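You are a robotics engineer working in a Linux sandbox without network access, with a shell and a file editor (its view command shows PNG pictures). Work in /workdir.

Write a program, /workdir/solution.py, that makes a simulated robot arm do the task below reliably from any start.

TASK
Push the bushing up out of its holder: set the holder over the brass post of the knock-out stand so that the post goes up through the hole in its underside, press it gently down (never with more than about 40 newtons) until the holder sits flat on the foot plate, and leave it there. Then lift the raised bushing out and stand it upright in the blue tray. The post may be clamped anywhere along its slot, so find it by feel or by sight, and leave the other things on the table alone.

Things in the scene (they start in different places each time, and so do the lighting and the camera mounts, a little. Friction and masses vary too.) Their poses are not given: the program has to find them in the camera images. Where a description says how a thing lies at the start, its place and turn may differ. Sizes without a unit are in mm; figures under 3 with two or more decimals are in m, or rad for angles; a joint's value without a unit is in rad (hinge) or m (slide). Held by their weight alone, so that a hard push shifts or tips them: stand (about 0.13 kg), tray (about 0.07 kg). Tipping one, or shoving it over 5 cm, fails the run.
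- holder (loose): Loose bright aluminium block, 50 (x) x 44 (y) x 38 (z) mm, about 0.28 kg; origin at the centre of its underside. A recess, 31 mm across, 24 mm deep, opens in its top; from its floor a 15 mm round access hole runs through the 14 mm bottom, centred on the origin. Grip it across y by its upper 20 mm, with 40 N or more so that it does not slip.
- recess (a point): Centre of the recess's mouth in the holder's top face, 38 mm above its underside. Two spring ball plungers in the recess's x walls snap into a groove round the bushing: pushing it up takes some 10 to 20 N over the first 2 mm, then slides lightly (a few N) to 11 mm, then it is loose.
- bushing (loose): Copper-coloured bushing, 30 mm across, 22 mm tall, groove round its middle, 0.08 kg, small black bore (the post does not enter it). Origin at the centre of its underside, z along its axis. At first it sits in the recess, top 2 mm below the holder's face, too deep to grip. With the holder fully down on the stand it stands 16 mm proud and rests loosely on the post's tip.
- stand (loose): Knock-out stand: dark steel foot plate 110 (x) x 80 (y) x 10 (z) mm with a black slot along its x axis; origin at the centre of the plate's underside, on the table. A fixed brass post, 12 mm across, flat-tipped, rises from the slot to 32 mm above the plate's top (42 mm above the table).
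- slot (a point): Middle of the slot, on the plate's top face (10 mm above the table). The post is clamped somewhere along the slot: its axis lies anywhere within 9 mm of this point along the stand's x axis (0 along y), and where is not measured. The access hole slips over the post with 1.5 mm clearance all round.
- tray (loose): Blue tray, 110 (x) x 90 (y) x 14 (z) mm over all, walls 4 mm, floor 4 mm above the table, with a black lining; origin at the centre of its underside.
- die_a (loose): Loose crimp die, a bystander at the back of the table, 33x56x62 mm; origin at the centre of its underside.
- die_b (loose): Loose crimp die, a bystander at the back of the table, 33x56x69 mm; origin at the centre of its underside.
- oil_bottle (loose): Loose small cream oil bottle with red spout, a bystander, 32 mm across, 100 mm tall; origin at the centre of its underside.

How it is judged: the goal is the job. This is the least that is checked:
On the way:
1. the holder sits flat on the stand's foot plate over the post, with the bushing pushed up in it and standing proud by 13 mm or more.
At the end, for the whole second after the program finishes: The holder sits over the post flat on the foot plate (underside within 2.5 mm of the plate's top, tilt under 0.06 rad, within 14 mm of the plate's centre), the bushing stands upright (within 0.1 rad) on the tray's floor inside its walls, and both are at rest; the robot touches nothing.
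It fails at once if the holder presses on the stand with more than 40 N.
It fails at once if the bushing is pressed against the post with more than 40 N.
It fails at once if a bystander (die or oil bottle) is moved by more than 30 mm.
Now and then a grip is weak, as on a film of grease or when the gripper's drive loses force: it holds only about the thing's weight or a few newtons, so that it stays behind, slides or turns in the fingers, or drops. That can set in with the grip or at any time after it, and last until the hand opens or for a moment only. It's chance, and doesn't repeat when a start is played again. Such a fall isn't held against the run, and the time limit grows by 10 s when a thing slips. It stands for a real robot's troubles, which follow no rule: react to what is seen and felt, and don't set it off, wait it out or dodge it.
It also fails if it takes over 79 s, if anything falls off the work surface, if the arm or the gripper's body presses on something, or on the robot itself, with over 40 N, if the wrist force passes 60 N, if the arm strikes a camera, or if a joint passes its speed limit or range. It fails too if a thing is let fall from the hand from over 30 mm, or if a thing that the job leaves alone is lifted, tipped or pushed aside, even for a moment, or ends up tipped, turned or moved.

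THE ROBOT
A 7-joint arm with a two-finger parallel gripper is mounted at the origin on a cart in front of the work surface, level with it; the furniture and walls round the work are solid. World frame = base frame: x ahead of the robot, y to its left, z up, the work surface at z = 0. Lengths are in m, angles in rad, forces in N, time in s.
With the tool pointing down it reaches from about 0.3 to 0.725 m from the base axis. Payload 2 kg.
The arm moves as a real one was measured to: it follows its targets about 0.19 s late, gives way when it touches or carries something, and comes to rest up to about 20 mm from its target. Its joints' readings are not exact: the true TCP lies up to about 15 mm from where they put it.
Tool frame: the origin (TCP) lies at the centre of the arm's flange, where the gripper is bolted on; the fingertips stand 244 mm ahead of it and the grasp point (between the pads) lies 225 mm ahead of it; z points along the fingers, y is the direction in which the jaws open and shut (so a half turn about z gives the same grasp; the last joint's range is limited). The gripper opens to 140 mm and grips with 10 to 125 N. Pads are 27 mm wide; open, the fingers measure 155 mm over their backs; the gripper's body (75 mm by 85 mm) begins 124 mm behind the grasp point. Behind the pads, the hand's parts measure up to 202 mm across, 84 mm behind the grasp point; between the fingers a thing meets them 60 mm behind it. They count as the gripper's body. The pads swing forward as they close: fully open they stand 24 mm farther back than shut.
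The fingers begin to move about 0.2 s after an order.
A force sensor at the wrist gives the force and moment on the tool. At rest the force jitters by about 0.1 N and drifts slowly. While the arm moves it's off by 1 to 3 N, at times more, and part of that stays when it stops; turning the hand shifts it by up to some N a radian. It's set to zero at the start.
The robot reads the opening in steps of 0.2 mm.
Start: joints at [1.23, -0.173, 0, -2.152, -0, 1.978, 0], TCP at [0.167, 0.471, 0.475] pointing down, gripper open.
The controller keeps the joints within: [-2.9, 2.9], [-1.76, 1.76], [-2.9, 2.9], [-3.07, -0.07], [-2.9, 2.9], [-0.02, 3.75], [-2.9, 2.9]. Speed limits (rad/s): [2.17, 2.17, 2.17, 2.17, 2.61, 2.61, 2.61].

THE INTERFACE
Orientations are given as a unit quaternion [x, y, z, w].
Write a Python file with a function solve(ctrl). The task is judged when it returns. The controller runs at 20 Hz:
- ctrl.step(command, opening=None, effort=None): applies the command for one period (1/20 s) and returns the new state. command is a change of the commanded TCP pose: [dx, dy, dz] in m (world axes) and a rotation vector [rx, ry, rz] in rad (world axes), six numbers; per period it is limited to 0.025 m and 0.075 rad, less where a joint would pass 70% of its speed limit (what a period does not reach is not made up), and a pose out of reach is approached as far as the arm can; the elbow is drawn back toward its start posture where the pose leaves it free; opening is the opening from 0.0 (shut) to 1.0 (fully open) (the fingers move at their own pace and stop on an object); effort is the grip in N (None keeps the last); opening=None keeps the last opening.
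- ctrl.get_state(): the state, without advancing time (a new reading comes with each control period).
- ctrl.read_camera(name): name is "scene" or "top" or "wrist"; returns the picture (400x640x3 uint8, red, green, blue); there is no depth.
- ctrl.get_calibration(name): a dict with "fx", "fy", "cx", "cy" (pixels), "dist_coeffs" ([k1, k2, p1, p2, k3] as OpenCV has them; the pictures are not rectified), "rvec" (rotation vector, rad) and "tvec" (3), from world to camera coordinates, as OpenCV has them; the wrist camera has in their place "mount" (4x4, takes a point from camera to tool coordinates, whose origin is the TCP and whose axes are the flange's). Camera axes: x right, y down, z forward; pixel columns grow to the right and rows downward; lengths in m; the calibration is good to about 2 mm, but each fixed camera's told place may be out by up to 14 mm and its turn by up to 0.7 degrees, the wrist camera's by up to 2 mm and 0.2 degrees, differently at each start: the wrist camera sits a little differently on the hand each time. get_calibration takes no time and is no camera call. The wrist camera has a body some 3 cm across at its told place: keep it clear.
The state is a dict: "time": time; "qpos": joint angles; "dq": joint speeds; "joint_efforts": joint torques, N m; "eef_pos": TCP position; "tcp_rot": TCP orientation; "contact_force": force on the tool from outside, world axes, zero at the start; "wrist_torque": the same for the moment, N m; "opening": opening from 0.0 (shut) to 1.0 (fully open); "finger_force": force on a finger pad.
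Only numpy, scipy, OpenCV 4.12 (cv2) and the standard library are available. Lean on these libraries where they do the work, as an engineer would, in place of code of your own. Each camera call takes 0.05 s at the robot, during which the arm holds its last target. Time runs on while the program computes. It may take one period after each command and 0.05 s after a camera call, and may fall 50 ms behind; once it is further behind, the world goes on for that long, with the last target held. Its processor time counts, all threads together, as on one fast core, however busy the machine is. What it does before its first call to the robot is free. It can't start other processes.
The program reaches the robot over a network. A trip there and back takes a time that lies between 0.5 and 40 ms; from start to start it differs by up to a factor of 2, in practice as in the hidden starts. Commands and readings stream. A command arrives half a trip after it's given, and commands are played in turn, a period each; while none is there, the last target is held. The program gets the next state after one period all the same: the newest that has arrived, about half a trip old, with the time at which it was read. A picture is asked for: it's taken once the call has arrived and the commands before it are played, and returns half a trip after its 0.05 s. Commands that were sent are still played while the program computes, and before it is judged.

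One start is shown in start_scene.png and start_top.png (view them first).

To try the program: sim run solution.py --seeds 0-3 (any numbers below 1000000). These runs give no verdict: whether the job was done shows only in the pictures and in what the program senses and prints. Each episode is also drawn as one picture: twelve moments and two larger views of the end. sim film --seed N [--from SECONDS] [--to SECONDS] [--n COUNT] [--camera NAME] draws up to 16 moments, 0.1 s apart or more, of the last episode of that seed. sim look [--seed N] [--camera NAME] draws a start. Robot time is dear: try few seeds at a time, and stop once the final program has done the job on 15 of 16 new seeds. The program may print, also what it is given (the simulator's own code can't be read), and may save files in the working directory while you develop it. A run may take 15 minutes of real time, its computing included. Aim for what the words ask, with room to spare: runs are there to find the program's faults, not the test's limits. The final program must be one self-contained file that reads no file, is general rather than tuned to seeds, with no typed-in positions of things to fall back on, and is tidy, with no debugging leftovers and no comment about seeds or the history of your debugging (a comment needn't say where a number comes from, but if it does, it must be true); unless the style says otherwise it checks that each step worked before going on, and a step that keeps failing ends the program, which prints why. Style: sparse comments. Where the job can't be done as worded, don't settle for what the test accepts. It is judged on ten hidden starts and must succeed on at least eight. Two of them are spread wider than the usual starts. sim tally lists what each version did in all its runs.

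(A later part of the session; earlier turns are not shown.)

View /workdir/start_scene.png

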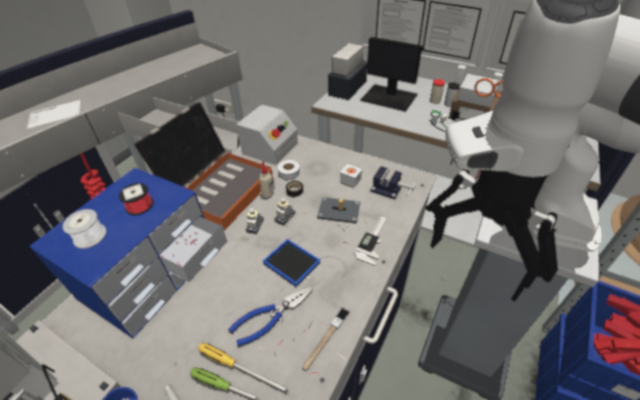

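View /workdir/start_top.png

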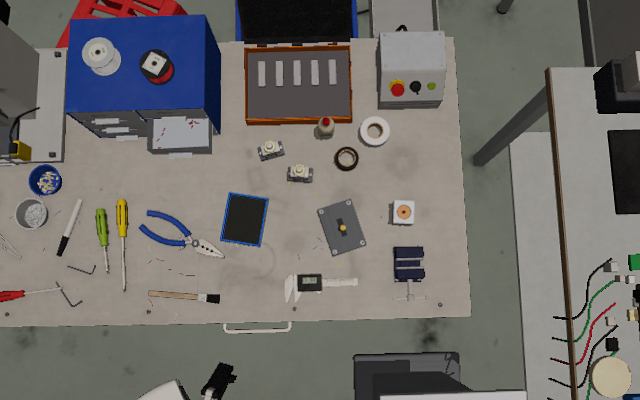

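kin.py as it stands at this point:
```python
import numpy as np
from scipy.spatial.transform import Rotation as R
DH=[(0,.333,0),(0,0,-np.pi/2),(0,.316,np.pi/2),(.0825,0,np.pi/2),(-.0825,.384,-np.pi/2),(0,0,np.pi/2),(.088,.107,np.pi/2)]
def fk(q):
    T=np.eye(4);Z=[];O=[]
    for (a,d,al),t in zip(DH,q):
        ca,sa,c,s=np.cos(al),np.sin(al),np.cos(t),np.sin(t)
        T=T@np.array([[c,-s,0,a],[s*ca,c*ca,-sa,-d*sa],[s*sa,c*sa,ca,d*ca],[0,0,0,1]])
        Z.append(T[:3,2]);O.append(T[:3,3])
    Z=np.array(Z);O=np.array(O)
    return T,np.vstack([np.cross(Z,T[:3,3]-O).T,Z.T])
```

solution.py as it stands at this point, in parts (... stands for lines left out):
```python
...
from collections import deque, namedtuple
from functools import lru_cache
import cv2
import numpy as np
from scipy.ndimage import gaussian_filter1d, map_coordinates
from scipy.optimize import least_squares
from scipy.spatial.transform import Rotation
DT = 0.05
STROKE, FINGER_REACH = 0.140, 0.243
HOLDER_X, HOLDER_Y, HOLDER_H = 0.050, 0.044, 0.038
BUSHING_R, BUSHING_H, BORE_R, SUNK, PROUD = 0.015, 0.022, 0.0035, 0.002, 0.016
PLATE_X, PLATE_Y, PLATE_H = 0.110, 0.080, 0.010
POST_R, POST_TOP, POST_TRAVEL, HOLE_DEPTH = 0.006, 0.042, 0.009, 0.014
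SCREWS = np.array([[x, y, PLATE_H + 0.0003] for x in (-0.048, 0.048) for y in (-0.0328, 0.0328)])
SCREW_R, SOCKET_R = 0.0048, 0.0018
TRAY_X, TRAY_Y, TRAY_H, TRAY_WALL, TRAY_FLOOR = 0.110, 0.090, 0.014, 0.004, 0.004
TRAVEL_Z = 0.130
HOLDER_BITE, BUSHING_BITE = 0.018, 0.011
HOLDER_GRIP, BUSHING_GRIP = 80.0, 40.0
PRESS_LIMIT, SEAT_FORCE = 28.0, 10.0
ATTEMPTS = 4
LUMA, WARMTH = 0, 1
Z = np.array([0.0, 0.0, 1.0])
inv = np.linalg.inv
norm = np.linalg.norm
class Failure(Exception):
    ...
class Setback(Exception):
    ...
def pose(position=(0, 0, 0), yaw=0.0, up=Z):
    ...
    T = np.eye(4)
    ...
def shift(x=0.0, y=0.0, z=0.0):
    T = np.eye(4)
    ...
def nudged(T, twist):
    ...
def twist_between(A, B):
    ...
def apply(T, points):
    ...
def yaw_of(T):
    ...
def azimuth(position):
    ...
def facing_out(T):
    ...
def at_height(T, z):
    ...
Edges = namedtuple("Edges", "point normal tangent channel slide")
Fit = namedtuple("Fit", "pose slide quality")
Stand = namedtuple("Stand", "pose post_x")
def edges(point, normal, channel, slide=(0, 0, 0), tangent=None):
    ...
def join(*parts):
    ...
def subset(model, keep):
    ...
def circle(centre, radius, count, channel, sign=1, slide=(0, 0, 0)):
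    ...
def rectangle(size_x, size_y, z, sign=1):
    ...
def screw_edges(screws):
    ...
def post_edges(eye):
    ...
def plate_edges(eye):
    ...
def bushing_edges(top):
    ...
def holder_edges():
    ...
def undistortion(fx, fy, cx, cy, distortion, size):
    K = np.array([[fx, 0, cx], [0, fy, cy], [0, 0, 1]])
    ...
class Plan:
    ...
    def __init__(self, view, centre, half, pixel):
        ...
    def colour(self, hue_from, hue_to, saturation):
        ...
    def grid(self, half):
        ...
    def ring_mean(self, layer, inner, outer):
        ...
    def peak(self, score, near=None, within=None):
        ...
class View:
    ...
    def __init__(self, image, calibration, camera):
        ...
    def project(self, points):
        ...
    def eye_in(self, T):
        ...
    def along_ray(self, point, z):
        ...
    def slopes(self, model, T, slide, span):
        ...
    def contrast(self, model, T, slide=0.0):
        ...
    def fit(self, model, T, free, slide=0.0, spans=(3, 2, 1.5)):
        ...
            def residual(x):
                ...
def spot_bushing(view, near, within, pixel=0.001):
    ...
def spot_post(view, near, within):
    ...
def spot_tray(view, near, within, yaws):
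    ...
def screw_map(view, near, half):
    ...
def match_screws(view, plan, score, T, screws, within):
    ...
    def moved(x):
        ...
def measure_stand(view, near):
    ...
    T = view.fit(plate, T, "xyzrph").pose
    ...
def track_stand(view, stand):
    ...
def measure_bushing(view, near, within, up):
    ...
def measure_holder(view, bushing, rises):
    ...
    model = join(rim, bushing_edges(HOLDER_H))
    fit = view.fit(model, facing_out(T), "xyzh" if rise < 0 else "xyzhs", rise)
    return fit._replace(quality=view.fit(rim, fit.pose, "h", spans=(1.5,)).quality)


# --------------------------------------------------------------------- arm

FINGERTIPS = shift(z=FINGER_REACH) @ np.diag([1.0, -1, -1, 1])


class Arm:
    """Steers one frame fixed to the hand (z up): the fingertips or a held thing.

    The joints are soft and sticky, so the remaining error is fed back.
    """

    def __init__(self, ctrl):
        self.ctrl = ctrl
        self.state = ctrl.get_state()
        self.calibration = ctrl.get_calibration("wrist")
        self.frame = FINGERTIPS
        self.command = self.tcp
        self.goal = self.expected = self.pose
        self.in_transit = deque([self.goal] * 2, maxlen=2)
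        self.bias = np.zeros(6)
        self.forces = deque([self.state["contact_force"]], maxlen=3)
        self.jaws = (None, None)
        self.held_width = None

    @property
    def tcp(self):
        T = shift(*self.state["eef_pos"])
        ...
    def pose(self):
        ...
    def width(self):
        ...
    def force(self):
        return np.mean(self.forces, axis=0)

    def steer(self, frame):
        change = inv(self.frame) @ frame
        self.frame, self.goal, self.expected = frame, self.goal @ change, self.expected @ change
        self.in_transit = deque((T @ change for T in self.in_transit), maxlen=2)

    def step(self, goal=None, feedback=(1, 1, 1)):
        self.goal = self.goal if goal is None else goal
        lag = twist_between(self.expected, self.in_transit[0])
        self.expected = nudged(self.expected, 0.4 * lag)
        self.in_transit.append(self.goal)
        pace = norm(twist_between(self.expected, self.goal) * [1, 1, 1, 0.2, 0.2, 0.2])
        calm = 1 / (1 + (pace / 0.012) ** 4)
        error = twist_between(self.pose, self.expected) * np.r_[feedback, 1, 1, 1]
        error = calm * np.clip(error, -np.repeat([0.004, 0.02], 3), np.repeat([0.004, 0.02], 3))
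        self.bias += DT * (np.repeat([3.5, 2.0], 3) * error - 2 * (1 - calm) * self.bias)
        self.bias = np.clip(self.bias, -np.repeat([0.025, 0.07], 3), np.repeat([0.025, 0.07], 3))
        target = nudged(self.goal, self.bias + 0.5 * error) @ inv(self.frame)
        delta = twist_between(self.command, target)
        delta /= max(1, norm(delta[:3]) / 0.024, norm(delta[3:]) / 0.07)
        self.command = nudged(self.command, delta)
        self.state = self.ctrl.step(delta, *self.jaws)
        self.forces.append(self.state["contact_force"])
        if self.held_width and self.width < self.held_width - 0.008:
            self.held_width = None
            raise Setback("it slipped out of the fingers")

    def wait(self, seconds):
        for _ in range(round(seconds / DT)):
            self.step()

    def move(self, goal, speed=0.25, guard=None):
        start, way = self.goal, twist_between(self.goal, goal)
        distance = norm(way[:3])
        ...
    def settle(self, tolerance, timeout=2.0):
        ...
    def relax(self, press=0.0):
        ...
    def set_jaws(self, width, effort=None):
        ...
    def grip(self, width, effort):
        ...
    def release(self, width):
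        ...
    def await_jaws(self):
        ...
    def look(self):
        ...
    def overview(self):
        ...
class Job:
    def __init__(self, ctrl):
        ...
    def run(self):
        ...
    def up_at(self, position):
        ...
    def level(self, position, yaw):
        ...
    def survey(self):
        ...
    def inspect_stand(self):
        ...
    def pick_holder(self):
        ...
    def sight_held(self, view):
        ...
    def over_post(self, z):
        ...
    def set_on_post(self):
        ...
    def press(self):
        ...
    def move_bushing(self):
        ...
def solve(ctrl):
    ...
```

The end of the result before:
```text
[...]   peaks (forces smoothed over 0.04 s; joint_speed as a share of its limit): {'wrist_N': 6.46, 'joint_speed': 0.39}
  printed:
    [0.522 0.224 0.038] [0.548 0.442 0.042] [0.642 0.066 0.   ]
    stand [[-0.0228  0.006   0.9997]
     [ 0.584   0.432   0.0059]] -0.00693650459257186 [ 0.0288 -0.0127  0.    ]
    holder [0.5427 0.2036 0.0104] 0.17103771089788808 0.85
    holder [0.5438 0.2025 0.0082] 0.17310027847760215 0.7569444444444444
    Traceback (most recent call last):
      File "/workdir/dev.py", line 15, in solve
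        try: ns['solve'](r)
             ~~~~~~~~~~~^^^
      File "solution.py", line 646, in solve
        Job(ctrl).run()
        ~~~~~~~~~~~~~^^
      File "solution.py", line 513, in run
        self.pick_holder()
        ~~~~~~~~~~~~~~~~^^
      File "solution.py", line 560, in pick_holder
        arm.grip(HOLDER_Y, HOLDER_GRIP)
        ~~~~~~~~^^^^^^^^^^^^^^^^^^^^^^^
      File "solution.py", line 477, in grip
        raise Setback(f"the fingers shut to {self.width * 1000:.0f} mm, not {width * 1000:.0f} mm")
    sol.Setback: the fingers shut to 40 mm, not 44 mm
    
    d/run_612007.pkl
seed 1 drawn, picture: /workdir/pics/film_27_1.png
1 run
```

```bash
cd /workdir; cat > show.py <<'E'
import pickle,sys,cv2,numpy as np
cal,log,shots=pickle.load(open(sys.argv[1],'rb'))
ims=[cv2.putText(im[...,::-1].copy(),'%d %.1f'%(i,s['time']),(5,20),0,.7,(0,255,0),2) for i,(n,im,s) in enumerate(shots)]
if len(sys.argv)>2: ims=[ims[int(i)] for i in sys.argv[2:]]
while len(ims)%3: ims.append(ims[0]*0)
cv2.imwrite('m.png',np.vstack([np.hstack(ims[i:i+3]) for i in range(0,len(ims),3)]))
E
cat > plog.py <<'E'
import pickle,sys,numpy as np
from scipy.spatial.transform import Rotation as R
np.set_printoptions(suppress=True,precision=1,linewidth=200,floatmode='fixed')
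cal,log,shots=pickle.load(open(sys.argv[1],'rb'));a,b=map(float,sys.argv[2:4]);k=int(sys.argv[4]) if len(sys.argv)>4 else 1
c=np.cumsum([l[1] for l in log],0)+np.r_[log[0][0]['eef_pos'],0,0,0]
for i,(s,d,o) in enumerate(log):
    if a<=s['time']<=b and i%k==0:
        r=R.from_quat(s['tcp_rot']).as_matrix()
        print('%.2f'%s['time'],(s['eef_pos']+.243*r[:,2])*1000,-r[:2,2]*1000,'cmd-',(c[i,:3]-s['eef_pos'])*1000,s['contact_force'],'%.1f %.1f'%(s['opening']*140,s['finger_force']))
E
python3 plog.py d/run_612007.pkl 7 12; python3 show.py d/run_612007.pkl 1 2 3
```

View /workdir/m.png

```text
7.02 [542.7 204.9  59.8] [-23.9   7.0] cmd- [-7.7 -3.0  8.6] [-1.2  0.1  0.2] 64.1 0.0
7.07 [542.3 204.7  59.9] [-23.5   7.3] cmd- [-7.3 -2.9  8.6] [-1.3 -0.1 -0.2] 64.1 0.0
7.19 [541.7 204.4  60.4] [-23.0   7.7] cmd- [-6.5 -2.5  7.7] [-1.9 -0.0  0.0] 64.1 0.0
7.24 [541.6 204.4  60.6] [-23.0   7.7] cmd- [-6.2 -2.4  6.5] [-1.6 -0.1 -0.2] 64.1 0.0
7.29 [541.6 204.4  60.8] [-23.0   7.7] cmd- [-6.0 -2.4  4.8] [-1.6 -0.3  0.2] 64.1 0.0
7.34 [541.6 204.4  60.8] [-23.1   7.7] cmd- [-5.8 -2.4  2.5] [-1.6  0.1  0.1] 64.1 0.0
7.39 [541.5 204.3  60.7] [-22.9   7.8] cmd- [-5.5 -2.5 -0.2] [-1.7 -0.3  0.2] 64.1 0.0
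7.44 [541.1 204.1  60.4] [-22.2   8.2] cmd- [-5.0 -2.4 -3.4] [-1.9  0.0  0.4] 64.1 0.0
7.49 [540.5 203.8  59.8] [-20.9   8.7] cmd- [-4.1 -2.3 -6.7] [-1.7  0.1  0.4] 64.1 0.0
7.54 [539.4 203.3  58.9] [-19.0   9.4] cmd- [-2.9 -1.9 -9.3] [-1.9  0.1  0.4] 64.1 0.0
7.59 [538.0 202.6  57.7] [-16.3  10.4] cmd- [ -1.2  -1.4 -11.6] [-1.6  0.0  0.2] 64.1 0.0
7.64 [536.4 201.8  56.2] [-13.1  11.5] cmd- [  0.5  -0.6 -13.6] [-1.7 -0.2  0.5] 64.1 0.0
7.69 [534.8 201.0  54.3] [-9.5 12.9] cmd- [  1.6   0.1 -15.1] [-1.9 -0.3  0.3] 64.1 0.0
7.74 [533.9 200.4  52.1] [-6.9 13.9] cmd- [  2.2   0.9 -16.0] [-1.8 -0.4  1.2] 64.1 0.0
7.79 [533.8 200.1  49.4] [-6.3 14.3] cmd- [  2.4   1.5 -16.3] [-1.9 -0.4  0.9] 64.1 0.0
7.84 [534.3 200.1  46.4] [-6.8 14.4] cmd- [  2.5   2.0 -15.8] [-2.1  0.4  0.6] 64.1 0.0
7.89 [535.0 200.3  43.1] [-8.1 14.3] cmd- [  2.6   2.2 -14.6] [-1.6 -0.2  0.1] 64.1 0.0
7.94 [535.8 200.6  39.6] [-9.6 14.2] cmd- [  2.8   2.2 -12.7] [-1.3 -0.4  0.7] 64.1 0.0
7.99 [536.5 201.0  36.2] [-11.0  14.1] cmd- [  3.0   2.0 -10.3] [-1.4  0.0  0.8] 64.1 0.0
8.04 [537.2 201.5  32.9] [-12.2  14.0] cmd- [ 3.3  1.6 -7.8] [-2.0 -0.1 -0.1] 64.1 0.0
8.09 [537.6 201.9  30.0] [-13.1  14.0] cmd- [ 3.7  1.1 -5.1] [-1.8  0.2  0.1] 64.1 0.0
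8.14 [537.9 202.2  27.6] [-13.6  14.0] cmd- [ 4.1  0.7 -1.7] [-1.5  0.3  0.2] 64.1 0.0
8.19 [538.1 202.3  25.8] [-13.8  14.0] cmd- [4.6 0.5 1.4] [-1.6  0.6 -0.4] 64.1 0.0
8.24 [538.3 202.4  24.5] [-14.0  13.9] cmd- [5.0 0.4 3.9] [-1.9  0.4 -0.4] 64.1 0.0
8.29 [538.5 202.2  24.0] [-14.2  13.8] cmd- [5.5 0.5 5.6] [-2.0  0.2 -0.1] 64.1 0.0
8.34 [538.7 202.1  24.0] [-14.5  13.6] cmd- [5.9 0.9 6.4] [-1.8 -0.2  0.2] 64.1 0.0
8.39 [539.2 201.9  24.3] [-15.1  13.4] cmd- [6.1 1.3 6.8] [-2.0 -0.2  0.3] 64.1 0.0
8.44 [539.9 201.8  24.7] [-16.1  13.0] cmd- [6.3 1.7 7.0] [-2.2  0.1 -0.2] 64.1 0.0
8.49 [540.8 201.9  25.3] [-17.5  12.5] cmd- [6.1 2.0 6.8] [-1.7  0.0 -0.0] 64.1 0.0
8.54 [541.8 202.0  26.0] [-19.0  12.0] cmd- [5.6 2.1 6.4] [-2.0  0.1 -0.1] 64.1 0.0
8.59 [542.8 202.3  26.7] [-20.7  11.3] cmd- [4.9 2.1 5.7] [-1.9  0.1  0.0] 64.1 0.0
8.64 [543.7 202.6  27.4] [-22.2  10.7] cmd- [4.2 2.0 4.9] [-2.0  0.0  0.2] 64.1 0.0
8.69 [544.5 202.9  28.0] [-23.5  10.1] cmd- [3.5 1.8 4.2] [-1.9 -0.1  0.0] 64.1 0.0
8.74 [544.9 203.2  28.3] [-24.2   9.7] cmd- [2.9 1.5 3.6] [-1.7 -0.1  0.1] 64.1 0.0
8.79 [545.1 203.5  28.5] [-24.6   9.5] cmd- [2.6 1.1 3.3] [-1.7  0.3  0.1] 64.1 0.0
8.84 [545.0 203.6  28.5] [-24.6   9.5] cmd- [2.4 0.8 3.1] [-1.8 -0.0  0.1] 64.1 0.0
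8.89 [545.0 203.7  28.5] [-24.6   9.5] cmd- [2.3 0.5 3.1] [-1.8 -0.1  0.2] 64.1 0.0
8.94 [544.9 203.8  28.4] [-24.5   9.5] cmd- [2.2 0.3 3.1] [-2.1 -0.0  0.1] 64.1 0.0
8.99 [544.9 203.8  28.4] [-24.6   9.5] cmd- [2.0 0.1 3.0] [-1.9  0.2 -0.1] 64.1 0.0
9.04 [544.9 203.8  28.4] [-24.5   9.5] cmd- [1.8 0.0 3.0] [-1.9  0.1  0.0] 64.1 0.0
9.09 [545.0 203.6  28.4] [-24.5   9.5] cmd- [ 1.6 -0.0  3.0] [-2.0 -0.0 -0.1] 64.1 0.0
9.14 [545.0 203.5  28.4] [-24.6   9.6] cmd- [1.4 0.0 2.9] [-1.8  0.1  0.2] 64.1 0.0
9.19 [545.1 203.4  28.4] [-24.6   9.6] cmd- [1.1 0.2 2.9] [-1.8 -0.1  0.2] 64.1 0.0
9.24 [545.1 203.2  28.4] [-24.5   9.6] cmd- [0.9 0.3 2.9] [-1.9  0.1  0.1] 64.1 0.0
9.29 [545.1 203.1  28.4] [-24.5   9.7] cmd- [0.6 0.4 2.9] [-2.0  0.4  0.2] 64.1 0.0
9.34 [545.2 203.1  28.4] [-24.5   9.7] cmd- [0.4 0.5 2.8] [-2.0 -0.0  0.1] 64.1 0.0
9.39 [545.2 203.1  28.4] [-24.5   9.6] cmd- [0.2 0.5 2.8] [-1.9  0.1  0.1] 64.1 0.0
9.44 [545.1 203.1  28.4] [-24.5   9.6] cmd- [-0.0  0.5  2.8] [-2.0  0.0  0.1] 64.1 0.0
9.49 [545.1 203.2  28.4] [-24.4   9.6] cmd- [-0.2  0.4  2.8] [-1.9  0.2 -0.0] 64.1 0.0
9.54 [545.1 203.3  28.4] [-24.4   9.5] cmd- [-0.4  0.2  2.7] [-1.8  0.2  0.1] 64.1 0.0
9.59 [545.0 203.4  28.4] [-24.4   9.5] cmd- [-0.5  0.0  2.7] [-1.8  0.1  0.2] 64.1 0.0
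9.64 [545.0 203.5  28.4] [-24.4   9.5] cmd- [-0.6 -0.2  2.7] [-1.7  0.0  0.2] 64.1 0.0
9.69 [545.0 203.5  28.4] [-24.4   9.6] cmd- [-0.8 -0.4  2.7] [-1.6  0.2  0.2] 64.1 0.0
9.74 [545.0 203.6  28.4] [-24.5   9.6] cmd- [-0.9 -0.6  2.7] [-1.7  0.1  0.6] 64.1 0.0
9.79 [545.0 203.5  28.4] [-24.5   9.7] cmd- [-1.1 -0.7  2.6] [-1.8  0.1  0.3] 64.1 0.0
9.84 [545.0 203.5  28.3] [-24.4   9.7] cmd- [-1.3 -0.7  2.6] [-1.9  0.2  0.4] 64.1 0.0
9.89 [545.0 203.5  28.3] [-24.5   9.8] cmd- [-1.5 -0.8  2.6] [-1.7  0.0  0.3] 64.1 0.0
9.94 [545.0 203.4  28.3] [-24.5   9.8] cmd- [-1.7 -0.8  2.6] [-2.0  0.2  0.2] 64.1 0.0
9.99 [545.0 203.3  28.3] [-24.4   9.8] cmd- [-1.9 -0.7  2.6] [-2.1 -0.0  0.1] 64.1 0.0
10.04 [545.1 203.3  28.3] [-24.5   9.8] cmd- [-1.0 -0.3  2.6] [-1.8 -0.2  0.2] 64.1 0.0
10.09 [545.1 203.2  28.3] [-24.4   9.9] cmd- [-0.9 -0.2  2.7] [-1.8  0.1  0.2] 64.1 0.0
10.14 [545.1 203.2  28.3] [-24.4   9.9] cmd- [-0.8 -0.2  2.7] [-1.9 -0.1  0.2] 64.1 0.0
10.19 [545.1 203.2  28.3] [-24.4   9.8] cmd- [-0.7 -0.2  2.7] [-1.8  0.2  0.1] 64.1 0.0
10.24 [545.0 203.3  28.3] [-24.4   9.8] cmd- [-0.6 -0.1  2.7] [-1.8  0.0  0.2] 60.0 0.0
10.29 [545.0 203.3  28.3] [-24.4   9.8] cmd- [-0.5 -0.1  2.7] [-1.6 -0.0 -0.0] 47.9 0.0
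10.34 [545.6 203.6  29.3] [-26.0   9.9] cmd- [-0.6 -0.4  1.7] [ 0.1  0.2 -0.5] 39.9 82.2
10.39 [545.4 203.7  29.1] [-25.7   9.8] cmd- [-0.2 -0.5  1.8] [-1.8 -0.2 -2.7] 39.9 82.3
10.44 [545.3 203.7  29.0] [-25.4   9.9] cmd- [-0.0 -0.4  2.0] [-1.4 -0.0  0.6] 39.9 82.6
```

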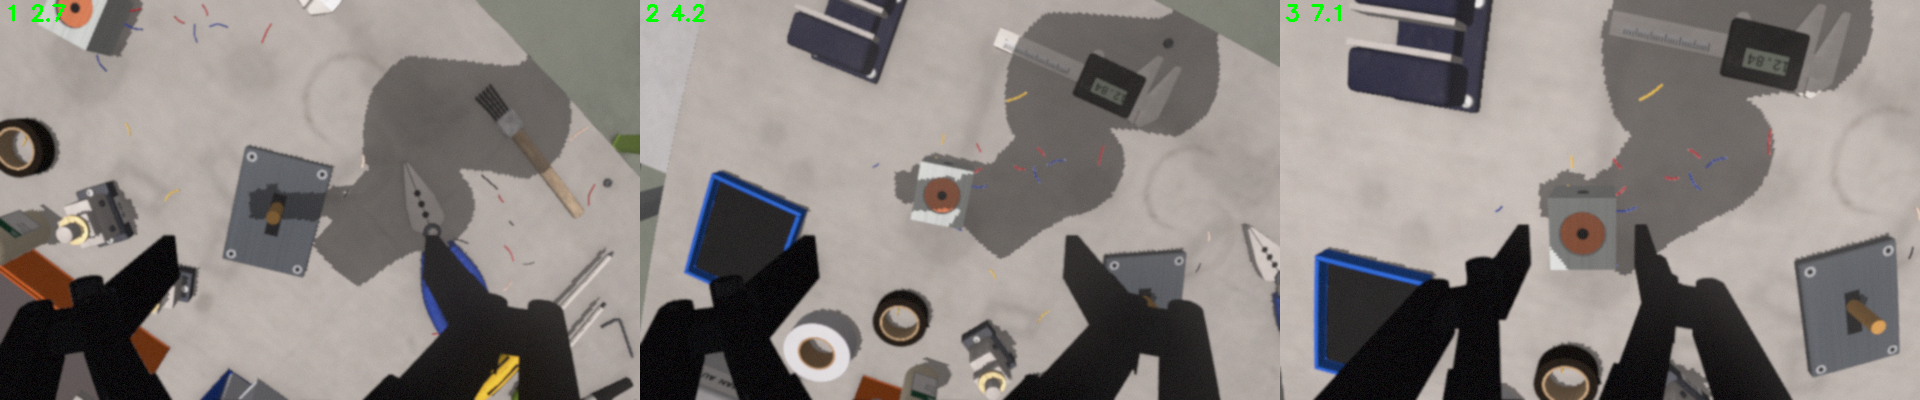

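```bash
cd /workdir; cat > ident.py <<'E'
import pickle,numpy as np
from kin import *
from scipy.optimize import least_squares
np.set_printoptions(suppress=True,precision=3,linewidth=200)
def frames(q):
    T=np.eye(4);out=[]
    for (a,d,al),t in zip(DH,q):
        ca,sa,c,s=np.cos(al),np.sin(al),np.cos(t),np.sin(t)
        T=T@np.array([[c,-s,0,a],[s*ca,c*ca,-sa,-d*sa],[s*sa,c*sa,ca,d*ca],[0,0,0,1]]);out.append(T)
    return out
MS=[4.97,.65,3.23,3.59,1.23,1.67,.74,1.1];CM=[[0,0,-.05],[0,-.03,0],[.028,.039,-.067],[-.053,.104,.027],[-.012,.041,-.038],[.06,-.014,-.01],[.01,0,-.045],[0,0,.07]]
def mass(q):
    F=frames(q);Zs=np.array([T[:3,2] for T in F]);O=np.array([T[:3,3] for T in F]);M=np.zeros((7,7))
    for i,(m,c) in enumerate(zip(MS,CM)):
        k=min(i,6);p=F[k][:3,:3]@c+O[k];Jv=np.cross(Zs,p-O).T;Jw=Zs.T.copy();Jv[:,k+1:]=0;Jw[:,k+1:]=0
        M+=m*Jv.T@Jv+m*.005*Jw.T@Jw
    return M
Q0=np.array([1.23,-.173,0,-2.152,0,1.978,0])
def ik(qt,P,Rm,g):
    for it in range(3):
        T,J=fk(qt);e=np.r_[P-T[:3,3],R.from_matrix(Rm@T[:3,:3].T).as_rotvec()];Ji=np.linalg.pinv(J)
        qt=qt+Ji@e+(g*(np.eye(7)-Ji@J)@(Q0-qt) if it==0 else 0)
    return qt
def load():
    out=[]
    cal,top,log,shots=pickle.load(open('d/p1.pkl','rb'))
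    out.append(([l[0] for l in log],[(l[1],R.from_quat(l[2]).as_matrix()) for l in log]))
    cal,log,shots=pickle.load(open('d/run_612007.pkl','rb'));log=log[:-12]
    T=fk(log[0][0]['qpos'])[0];P,Rm=T[:3,3],T[:3,:3];c=[]
    for s,d,o in log: P=P+d[:3];Rm=R.from_rotvec(d[3:]).as_matrix()@Rm;c.append((P,Rm))
    out.append(([l[0] for l in log],c));return out
h=.005
def sim(X,D):
    t,q,qt,tt,Js,Ms=D;n=len(X);x=np.tile(q[0],(n,1));v=x*0;out=[]
    Kq=np.array([40,30,50,25,35,25,10.])*X[:,0:7];Dq=np.array([4,6,5,5,3,2,1.])*X[:,7:14];f=X[:,14:21]
    Kx=np.repeat(X[:,21:23]*[400,15],3,1);Dx=np.repeat(X[:,23:25]*[37,2],3,1);dl=X[:,25];arm=X[:,26]
    k=0;ts=np.arange(t[0],t[-1],h);I=np.eye(7)
    QT=np.stack([np.interp(ts[:,None]-dl[None],tt,qt[:,j]) for j in range(7)],-1)
    for i,now in enumerate(ts):
        if i%10==0:
            k=min(np.searchsorted(t,now),len(t)-1);J=Js[k]
            K=np.einsum('ai,na,aj->nij',J,Kx,J)+Kq[:,:,None]*I;Dm=np.einsum('ai,na,aj->nij',J,Dx,J)+Dq[:,:,None]*I;M=Ms[k]+arm[:,None,None]*I
        A=M+h*Dm;b=np.einsum('nij,nj->ni',M,v)+h*np.einsum('nij,nj->ni',K,QT[i]-x)
        for _ in range(3):
            v=np.linalg.solve(A+h*(f/np.maximum(abs(v),.002))[:,:,None]*I,b[...,None])[...,0]
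        x=x+h*v;out.append(x)
    return np.array(out)[np.clip(((t-t[0])/h).astype(int),0,len(ts)-1)]
if __name__=='__main__':
  for g in (.02,.1):
    Ds=[]
    for S,C in load():
        t=np.array([s['time'] for s in S]);q=np.array([s['qpos'] for s in S]);qt=[];z=q[0]
        for P,Rm in C: z=ik(z,P,Rm,g);qt.append(z)
        Ds.append((t,q,np.array(qt),t,[fk(a)[1] for a in q],[mass(a) for a in q]))
    x0=np.r_[np.ones(14),.5,.9,.5,1.2,.5,.3,.3,1,1,1,1,.03,.15];x=x0.copy();sg=np.r_[np.ones(14)*.3,np.ones(7),np.ones(4)*.3,.1,.2]
    for it in range(8):
        X=np.vstack([x,x+np.diag(sg*.03)]);r=np.concatenate([(sim(X,D)-D[1][:,None]).transpose(1,0,2).reshape(len(X),-1) for D in Ds],1)
        Jm=((r[1:]-r[0])/.03).T;w=.02
        x=x+sg*np.linalg.lstsq(np.vstack([Jm,w*np.eye(27)]),np.r_[-r[0],w*(x0-x)/sg],rcond=None)[0]*.8
    print(g,r[0].reshape(-1,7).std(0)*1000);print(x[:7],x[7:14],x[14:21],x[21:],sep='\n');np.save('d/x%g.npy'%g,x)
E
time OMP_NUM_THREADS=1 python3 ident.py
```

```text
0.02 [1.148e+56 3.151e+53 3.650e+55 1.503e+53 1.304e+55 9.583e+53 5.782e+55]
[-6.033 -0.473  2.881  0.577  1.448  0.557 -0.393]
[ 2.617  2.132  8.334  1.52  -0.294  2.04   2.263]
[11.471  0.3   15.108  0.135  2.87   0.965  2.747]
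[0.519 5.611 0.585 6.683 0.573 0.629]
0.1 [inf inf inf inf inf inf inf]
[ 3.302  1.827 -9.413  0.497  4.025  0.293  0.414]
[12.774  2.13   3.875 -0.376 -2.683 -0.939 -1.202]
[-0.497  0.395 -3.906  0.028  5.48   0.403  0.584]
[-0.185  3.939 -3.446  2.921  0.246 -1.321]
numpy/_core/_methods.py:193: RuntimeWarning: overflow encountered in multiply
  x = um.multiply(x, x, out=x)

real	0m11.979s
user	0m11.823s
sys	0m0.136s
```

```bash
cd /workdir; python3 - <<'E'
s=open('ident.py').read()
s=s[:s.index("if __name__")]+'''
if __name__=='__main__':
  for g in (.003,.01,.03):
    Ds=[]
    for S,C in load():
        t=np.array([s['time'] for s in S]);q=np.array([s['qpos'] for s in S]);qt=[];z=q[0]
        for P,Rm in C: z=ik(z,P,Rm,g);qt.append(z)
        Ds.append((t,q,np.array(qt),t,np.array([fk(a)[1] for a in q]),[mass(a) for a in q]))
    print((Ds[0][2]-Ds[0][1])[[70,150,250,400]])
    x0=np.r_[np.ones(14),.5,.9,.5,1.2,.5,.3,.3,1,1,1,1,.03,.15];x=x0.copy();sg=np.r_[np.ones(14)*.3,np.ones(7)*.5,np.ones(4)*.3,.1,.2]
    def rs(X): return np.concatenate([(np.einsum('tij,tnj->nti',D[4],sim(X,D)-D[1][:,None])*[1,1,1,.25,.25,.1]).reshape(len(X),-1) for D in Ds],1)
    for it in range(14):
        r=rs(np.vstack([x,x+np.diag(sg*.03)]))
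        Jm=((r[1:]-r[0])/.03).T;w=.005
        dx=sg*np.linalg.lstsq(np.vstack([Jm,w*np.eye(27),.01*np.eye(27)]),np.r_[-r[0],w*(x0-x)/sg,np.zeros(27)],rcond=None)[0]
        X=np.maximum(x+np.outer([0,.1,.3,.6,1],dx),.01);x=X[np.argmin((rs(X)**2).sum(1))]
        if it in(0,13):print(g,r[0].reshape(-1,6).std(0)*1000)
    print(x[:7],x[7:14],x[14:21],x[21:],sep='\\n');np.save('d/x%g.npy'%g,x)
'''
open('ident.py','w').write(s)
E
time OMP_NUM_THREADS=1 python3 ident.py
```

```text
[[ 0.101  0.029 -0.143  0.043  0.079 -0.045 -0.021]
 [ 0.264  0.014 -0.304  0.007  0.129 -0.043 -0.101]
 [ 0.384  0.006 -0.39  -0.005  0.084  0.009 -0.04 ]
 [ 0.375  0.008 -0.384 -0.007  0.09   0.007 -0.055]]
0.003 [6.746 5.935 4.303 2.468 2.647 1.527]
0.003 [1.211 1.237 3.337 1.747 2.041 1.028]
[0.529 1.182 0.563 0.839 0.372 0.884 0.534]
[1.31  0.99  1.117 1.217 1.388 0.9   1.369]
[0.893 1.772 0.157 0.609 0.045 0.461 0.034]
[0.95  1.137 1.093 1.404 0.081 0.038]
[[ 0.098  0.029 -0.138  0.043  0.076 -0.045 -0.02 ]
 [ 0.261  0.013 -0.301  0.007  0.128 -0.043 -0.1  ]
 [ 0.402  0.008 -0.408 -0.005  0.089  0.008 -0.044]
 [ 0.4    0.01  -0.41  -0.007  0.097  0.006 -0.061]]
0.01 [6.746 5.934 4.624 2.408 2.591 1.535]
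0.01 [1.252 1.262 3.659 1.72  2.108 1.012]
[0.592 1.299 0.595 0.939 0.414 0.815 0.545]
[1.328 1.158 1.042 1.304 1.456 0.899 1.399]
[1.115 1.848 0.558 0.742 0.061 0.406 0.056]
[0.911 1.166 1.043 1.467 0.076 0.01 ]
[[ 0.091  0.028 -0.129  0.043  0.07  -0.044 -0.017]
 [ 0.264  0.014 -0.305  0.007  0.13  -0.043 -0.101]
 [ 0.425  0.01  -0.432 -0.005  0.097  0.008 -0.049]
 [ 0.407  0.011 -0.417 -0.007  0.1    0.006 -0.062]]
0.03 [6.729 5.973 4.941 2.402 2.612 1.552]
0.03 [1.232 1.349 4.052 1.668 2.146 1.099]
[0.346 1.134 0.394 0.948 0.497 0.858 0.76 ]
[1.352 1.038 1.031 1.432 1.525 0.602 1.449]
[0.906 1.897 0.559 0.59  0.071 0.573 0.176]
[0.824 1.045 1.108 1.597 0.052 0.229]

real	0m37.571s
user	0m37.252s
sys	0m0.300s
```

```bash
cd /workdir; python3 - <<'E'
from ident import *
S,C=load()[0]
for i in range(0,420,15): print(round(S[i]['time'],1),S[i]['qpos'],S[i]['joint_efforts'][[0,2,4,6]])
E
```

```text
0.1 [ 1.23  -0.171 -0.    -2.153  0.     1.978 -0.   ] [ 0.004 -0.189  0.651 -0.035]
0.9 [ 1.204 -0.152 -0.035 -2.151  0.     1.991  0.027] [-1.888 -1.173  0.333  0.52 ]
1.6 [ 1.024  0.122 -0.163 -1.913  0.015  2.032  0.29 ] [-0.697 -0.524  1.332  0.455]
2.4 [ 0.854  0.501 -0.206 -1.465  0.091  1.97   0.564] [-0.233 -1.597  1.388  0.515]
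3.1 [ 0.808  0.558 -0.17  -1.375  0.092  1.94   0.611] [-1.252 -1.207  0.06   0.527]
3.9 [ 0.776  0.558 -0.128 -1.373  0.079  1.94   0.62 ] [-1.287 -0.445 -0.229  0.506]
4.7 [ 0.753  0.642 -0.096 -1.426  0.067  2.052  0.626] [-1.27  -0.163 -0.248  0.544]
5.4 [ 0.738  0.645 -0.076 -1.428  0.055  2.06   0.633] [-1.248  0.313 -0.289  0.515]
6.3 [ 0.713  0.64  -0.065 -1.436  0.044  2.065  0.636] [-3.066 -1.009 -0.32  -0.271]
7.0 [ 0.453  0.407 -0.113 -1.692  0.04   2.09   0.351] [ 1.11   0.576  0.61  -0.672]
7.8 [ 0.247  0.334 -0.155 -1.73   0.04   2.075  0.1  ] [ 0.083  0.092  0.941 -0.537]
8.5 [ 0.226  0.334 -0.131 -1.73   0.04   2.074  0.098] [-1.201 -0.041  0.333 -0.421]
9.3 [ 0.207  0.324 -0.091 -1.739  0.04   2.074  0.098] [ 1.339  1.32  -0.096  0.612]
10.1 [ 0.34   0.149  0.027 -1.968  0.018  2.099  0.338] [-1.151 -0.265 -0.324  0.535]
10.8 [ 0.366  0.118  0.04  -2.011  0.016  2.112  0.38 ] [ 0.232  0.187 -0.299  0.56 ]
11.7 [ 0.366  0.118  0.04  -2.013  0.016  2.115  0.38 ] [ 0.593 -0.262 -0.297  0.523]
12.4 [ 0.372  0.195  0.033 -2.114  0.016  2.295  0.38 ] [ 0.679 -0.066 -0.389  0.487]
13.2 [ 0.378  0.202  0.028 -2.115  0.016  2.305  0.38 ] [ 0.644 -0.099 -0.315  0.484]
14.0 [ 0.381  0.202  0.023 -2.115  0.016  2.305  0.38 ] [ 0.703 -0.086 -0.295  0.469]
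14.8 [ 0.384  0.202  0.02  -2.115  0.016  2.306  0.38 ] [ 0.633 -0.173 -0.271  0.44 ]
15.7 [ 0.386  0.202  0.017 -2.115  0.016  2.306  0.38 ] [ 0.53  -0.285 -0.249  0.422]
16.5 [ 0.386  0.202  0.015 -2.113  0.016  2.306  0.38 ] [ 0.637 -0.193 -0.223  0.37 ]
17.2 [ 0.391  0.202  0.015 -2.113  0.016  2.306  0.38 ] [ 0.587 -0.228 -0.177  0.468]
18.1 [ 0.394  0.202  0.015 -2.113  0.016  2.306  0.381] [ 0.594 -0.186 -0.18   0.535]
18.9 [ 0.397  0.202  0.015 -2.113  0.016  2.306  0.384] [ 0.525 -0.253 -0.164  0.547]
19.7 [ 0.401  0.202  0.014 -2.113  0.016  2.306  0.388] [ 0.618 -0.026 -0.178  0.537]
20.6 [ 0.404  0.202  0.013 -2.113  0.016  2.306  0.391] [-0.077 -0.654 -0.181  0.372]
21.4 [ 0.404  0.202  0.003 -2.113  0.016  2.306  0.391] [ 0.101 -0.093 -0.219  0.259]
```

```bash
cd /workdir; sed -i 's/@(Q0-qt) if/@((Q0-qt)*[0,0,1,0,0,0,0]) if/; s/for g in (.003,.01,.03)/for g in (.05,.075,.1)/' ident.py; OMP_NUM_THREADS=1 python3 ident.py
```

```text
[[-0.038  0.015  0.048  0.041 -0.033 -0.037  0.036]
 [-0.035 -0.016  0.036  0.004  0.002 -0.034 -0.021]
 [ 0.018 -0.007 -0.015 -0.006 -0.02   0.012  0.031]
 [ 0.006 -0.007 -0.005 -0.008 -0.015  0.01   0.018]]
0.05 [6.596 6.185 3.318 1.48  2.391 1.545]
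0.05 [0.918 0.777 1.409 0.58  0.66  0.328]
[0.53  0.431 0.866 0.967 0.885 0.859 1.048]
[1.65  0.495 1.251 1.169 0.795 0.679 1.044]
[0.803 1.116 1.171 0.961 0.777 0.63  0.59 ]
[0.846 0.674 0.836 0.848 0.079 0.128]
[[-0.066  0.014  0.087  0.041 -0.055 -0.037  0.047]
 [-0.063 -0.017  0.068  0.004 -0.009 -0.033 -0.014]
 [ 0.024 -0.007 -0.021 -0.006 -0.018  0.012  0.03 ]
 [ 0.006 -0.007 -0.005 -0.008 -0.015  0.01   0.018]]
0.075 [6.556 6.289 3.279 1.626 2.469 1.55 ]
0.075 [0.921 0.774 1.338 0.673 0.699 0.337]
[0.485 0.441 0.833 0.965 0.845 0.869 1.068]
[1.503 0.499 1.205 1.182 0.778 0.669 1.039]
[0.817 1.122 1.273 0.958 0.741 0.639 0.607]
[0.862 0.68  0.861 0.844 0.079 0.133]
[[-0.082  0.013  0.108  0.041 -0.067 -0.037  0.054]
 [-0.08  -0.018  0.087  0.004 -0.016 -0.033 -0.009]
 [ 0.028 -0.007 -0.025 -0.006 -0.017  0.012  0.03 ]
 [ 0.006 -0.007 -0.006 -0.008 -0.015  0.01   0.018]]
0.1 [6.528 6.359 3.265 1.7   2.541 1.554]
0.1 [0.93  0.798 1.287 0.758 0.752 0.357]
[0.459 0.448 0.807 0.986 0.774 0.882 1.059]
[1.414 0.5   1.182 1.216 0.734 0.658 1.038]
[0.826 1.139 1.3   0.963 0.676 0.651 0.611]
[0.884 0.69  0.882 0.838 0.081 0.135]
```

```bash
cd /workdir; python3 - <<'E'
s=open('solution.py').read()
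a=s.index("FINGERTIPS = ");b=s.index("class Arm:")
s=s[:a]+'''FINGERTIPS = shift(z=FINGER_REACH) @ np.diag([1.0, -1, -1, 1])
LINKS = [(0, 0.333, 0), (0, 0, -1), (0, 0.316, 1), (0.0825, 0, 1), (-0.0825, 0.384, -1), (0, 0, 1), (0.088, 0.107, 1)]
JOINT_STIFFNESS = np.diag([22.0, 15, 43, 24, 30, 22, 10])
TCP_STIFFNESS = np.diag([340.0, 340, 340, 10, 10, 10])
JOINT_FRICTION = np.array([0.8, 1.1, 1.1, 0.95, 0.75, 0.63, 0.6])
ELBOW_RETURN = 0.05


def jacobian(q, point):
    T, columns = np.eye(4), []
    for (a, d, twist), angle in zip(LINKS, q):
        T = nudged(T, np.r_[a * T[:3, 0], twist * np.pi / 2 * T[:3, 0]])
        T = nudged(T, np.r_[d * T[:3, 2], angle * T[:3, 2]])
        columns.append((T[:3, 2], T[:3, 3]))
    axes, origins = np.moveaxis(columns, 1, 0)
    return np.vstack([np.cross(axes, point - origins).T, axes.T])


'''+s[b:]
a=s.index("    def step(self, goal=None");b=s.index("        delta = twist_between(self.command")
s=s[:a]+'''    def step(self, goal=None, feedback=(1, 1, 1)):
        advance = np.zeros(6) if goal is None else twist_between(self.goal, goal)
        self.goal = self.goal if goal is None else goal
        self.expected = nudged(self.expected, P['a'] * twist_between(self.expected, self.in_transit[0]))
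        self.in_transit.append(self.goal)
        now, q = self.pose, self.state["qpos"]
        pace = norm(twist_between(self.expected, self.goal) * [1, 1, 1, 0.2, 0.2, 0.2])
        calm = 1 / (1 + (pace / P['pace']) ** 4)
        error = twist_between(now, self.expected) * np.r_[feedback, P['r'], P['r'], P['r']]
        error *= calm / max(1, norm(error[:3]) / 0.005)
        self.bias += DT * (P['i'] * error - 2 * (1 - calm) * self.bias)
        self.bias /= max(1, norm(self.bias[:3]) / 0.02)

        J, J_tcp = jacobian(q, now[:3, 3]), jacobian(q, self.state["eef_pos"])
        J_inv = np.linalg.pinv(J_tcp)
        elbow = -ELBOW_RETURN * q[2] * (np.eye(7) - J_inv @ J_tcp)[2]
        turn = np.linalg.pinv(J) @ (advance + P['k'] * error) + elbow * P['e']
        self.drag += (np.sign(turn) - self.drag) * (1 - np.exp(-np.abs(turn) / P['q0']))
        torque = P['f'] * JOINT_FRICTION * self.drag - self.load * J[2]
        sag = J @ np.linalg.solve(JOINT_STIFFNESS + J_tcp.T @ TCP_STIFFNESS @ J_tcp, torque)

        target = nudged(self.goal, sag + self.bias + P['p'] * error) @ inv(self.frame)
'''+s[b:]
s=s.replace("        self.bias = np.zeros(6)\n","        self.bias = np.zeros(6)\n        self.drag = np.zeros(7)\n        self.load = 0.0\n")
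s=s.replace("class Arm:","P=dict(a=.4,pace=.012,r=.5,i=2.5,k=.15,e=1,q0=.0007,f=.8,p=.5)\nclass Arm:")
open('solution.py','w').write(s)
E
cat > fake.py <<'E'
import numpy as np,solution as S
from ident import *
X0=np.load('d/x0.05.npy')
class Fake:
    def __init__(s,seed,q=None):
        g=np.random.default_rng(seed);X=X0.copy();X[14:21]*=np.exp(g.normal(0,.15,7));s.X=X
        s.q=Q0.copy();s.v=np.zeros(7);s.qt=Q0.copy();T=fk(s.q)[0];s.P,s.R=T[:3,3],T[:3,:3];s.t=0;s.h=[s.qt]*4;s.F=lambda p,v:0;s.f=0;s.st=s.read();s.peak=0;s.fh=[0]*8
    def read(s):
        T=fk(s.q)[0];return dict(time=s.t,qpos=s.q.copy(),eef_pos=T[:3,3],tcp_rot=R.from_matrix(T[:3,:3]).as_quat(),contact_force=np.array([0,0,s.f]),opening=1.)
    def get_state(s): return s.st
    def get_calibration(s,n): return {}
    def step(s,d,o=None,e=None):
        X=s.X;s.P=s.P+d[:3];s.R=R.from_rotvec(d[3:]).as_matrix()@s.R;s.qt=ik(s.qt,s.P,s.R,.05);s.h=s.h[1:]+[s.qt]
        T,J=fk(s.q);I=np.eye(7);r=.262*T[:3,2];Jz=(J[:3]+np.cross(J[3:].T,r).T)[2];z=T[2,3]+r[2]
        K=J.T@np.diag(np.repeat(X[21:23]*[400,15],3))@J+np.diag([40,30,50,25,35,25,10.]*X[:7]);D=J.T@np.diag(np.repeat(X[23:25]*[37,2],3))@J+np.diag([4,6,5,5,3,2,1.]*X[7:14]);M=mass(s.q)+X[26]*I;A=M+h*D
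        for i in range(10):
            u=3+(-.05+(i+1)*h-X[25])/.05;k=int(u);qt=s.h[k]+(u-k)*(s.h[k+1]-s.h[k])
            s.f=s.F(z,Jz@s.v);s.fh=s.fh[1:]+[s.f];s.peak=max(s.peak,np.mean(s.fh));b=M@s.v+h*(K@(qt-s.q)+Jz*s.f)
            for _ in range(3): s.v=np.linalg.solve(A+np.diag(h*X[14:21]/np.maximum(abs(s.v),.0007)),b)
            s.q=s.q+h*s.v;z+=h*Jz@s.v
        s.t+=.05;s.st=s.read();return s.st
def trial(seed,verbose=False):
    g=np.random.default_rng(seed);c=Fake(seed);a=S.Arm(c);az=g.uniform(0,.7);r=g.uniform(.5,.72);p=np.array([r*np.cos(az),r*np.sin(az),0]);y=g.uniform(-.5,.5)
    a.move(S.pose(p+[0,-.2*np.sign(az-.35),.13],0),.5);a.wait(.3)
    L=[];st=a.step
    def step(*k,**kw):
        st(*k,**kw);e=S.twist_between(a.goal,a.pose)*1000;L.append(e)
        if verbose: print('%.2f'%c.t,e.round(1),a.drag.round(1))
    a.step=step
    a.move(S.pose(p+[0,0,.13],y));a.move(S.pose(p+[0,0,.06],y));t0=c.t;a.settle(.001,3);t1=c.t-t0
    p[:2]+=g.normal(0,.002,2);n=len(L)
    a.move(S.pose(p+[0,0,.047],y));t0=c.t;a.settle(.0004,3);t2=c.t-t0;ov=-min(l[2] for l in L[n:]);n=len(L)
    for i in range(20): a.step(S.shift(z=-.0006)@a.goal)
    d=np.linalg.norm(np.array(L[n:])[:,:2],axis=1).max();n=len(L);rot=np.linalg.norm(L[-1][3:5])
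    a.wait(.5);a.move(S.shift(z=.02)@a.goal,.04);u=np.linalg.norm(np.array(L[n:])[:,:2],axis=1).max()
    return t1,t2,ov,d,u,rot
def ev(ch):
    B=dict(S.P);S.P.update(ch);r=np.array([trial(i) for i in range(8)]);S.P.update(B);return '%s %s %s'%(ch,r.mean(0).round(2),r.max(0).round(2))
if __name__=='__main__':
    from multiprocessing import Pool;import sys
    print('\n'.join(Pool(4).map(ev,eval(sys.argv[1]))))
E
time OMP_NUM_THREADS=1 python3 fake.py "[{},dict(f=0),dict(f=.6),dict(f=1),dict(k=0),dict(k=.05),dict(k=.4),dict(q0=.0003),dict(q0=.002),dict(p=0),dict(p=1),dict(p=1.5),dict(i=1),dict(i=4),dict(r=.2),dict(r=1),dict(e=0),dict(a=.3),dict(a=.55),dict(pace=.006)]"
```

```text
{} [1.76 2.06 5.76 1.62 2.22 2.52] [2.7  3.   6.95 3.65 3.96 4.95]
{'f': 0} [1.5  2.17 1.19 1.23 9.34 1.75] [ 2.05  3.    4.15  1.91 10.76  2.6 ]
{'f': 0.6} [1.96 2.   5.19 2.85 4.11 4.03] [2.4  2.95 6.95 4.1  6.35 7.34]
{'f': 1} [2.25 2.9  6.27 1.62 1.68 1.12] [3.   3.   8.79 2.86 3.54 1.98]
{'k': 0} [1.74 2.3  2.76 1.49 3.8  1.71] [2.75 3.   8.59 3.35 7.3  2.87]
{'k': 0.05} [1.99 2.04 6.03 1.93 2.36 2.33] [3.   3.   7.28 4.15 4.48 4.15]
{'k': 0.4} [1.69 2.08 5.44 1.74 2.03 2.46] [2.6  3.   6.69 4.02 4.08 4.3 ]
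{'q0': 0.0003} [1.75 2.09 5.58 1.65 2.22 2.48] [3.   3.   6.65 3.37 4.   4.71]
{'q0': 0.002} [1.99 2.02 6.04 1.94 2.11 2.31] [3.   2.75 7.06 3.69 3.82 4.47]
{'p': 0} [1.86 2.33 4.51 2.05 2.94 2.96] [2.45 3.   5.71 3.08 4.93 4.45]
{'p': 1} [2.74 2.74 7.02 2.   2.58 2.49] [3.   3.   7.89 4.54 4.51 3.86]
{'p': 1.5} [3.   2.82 4.36 3.91 4.46 3.36] [3.   3.   8.74 6.69 6.98 6.13]
{'i': 1} [1.57 2.18 4.38 1.49 2.06 2.84] [2.3  3.   5.63 2.54 4.34 4.22]
{'i': 4} [2.22 2.78 6.98 2.02 2.19 1.94] [3.   3.   8.35 4.42 4.43 3.59]
{'r': 0.2} [1.69 2.44 5.68 1.67 2.09 3.2 ] [2.7  3.   7.04 3.49 3.47 6.64]
{'r': 1} [1.79 2.49 6.06 1.49 2.41 1.26] [2.75 3.   7.1  3.99 4.3  2.03]
{'e': 0} [2.29 2.81 5.78 2.25 2.46 2.8 ] [3.   3.   7.03 4.73 4.73 5.69]
{'a': 0.3} [1.69 2.24 4.64 1.79 2.47 2.58] [2.7  3.   5.66 3.61 4.31 4.85]
{'a': 0.55} [1.69 2.19 6.35 1.7  2.21 2.56] [3.   3.   7.25 3.58 3.83 4.97]
{'pace': 0.006} [1.7  2.28 4.8  1.83 2.27 2.42] [2.7  3.   6.05 3.48 4.12 4.94]

real	0m30.498s
user	1m41.850s
sys	0m0.180s
```

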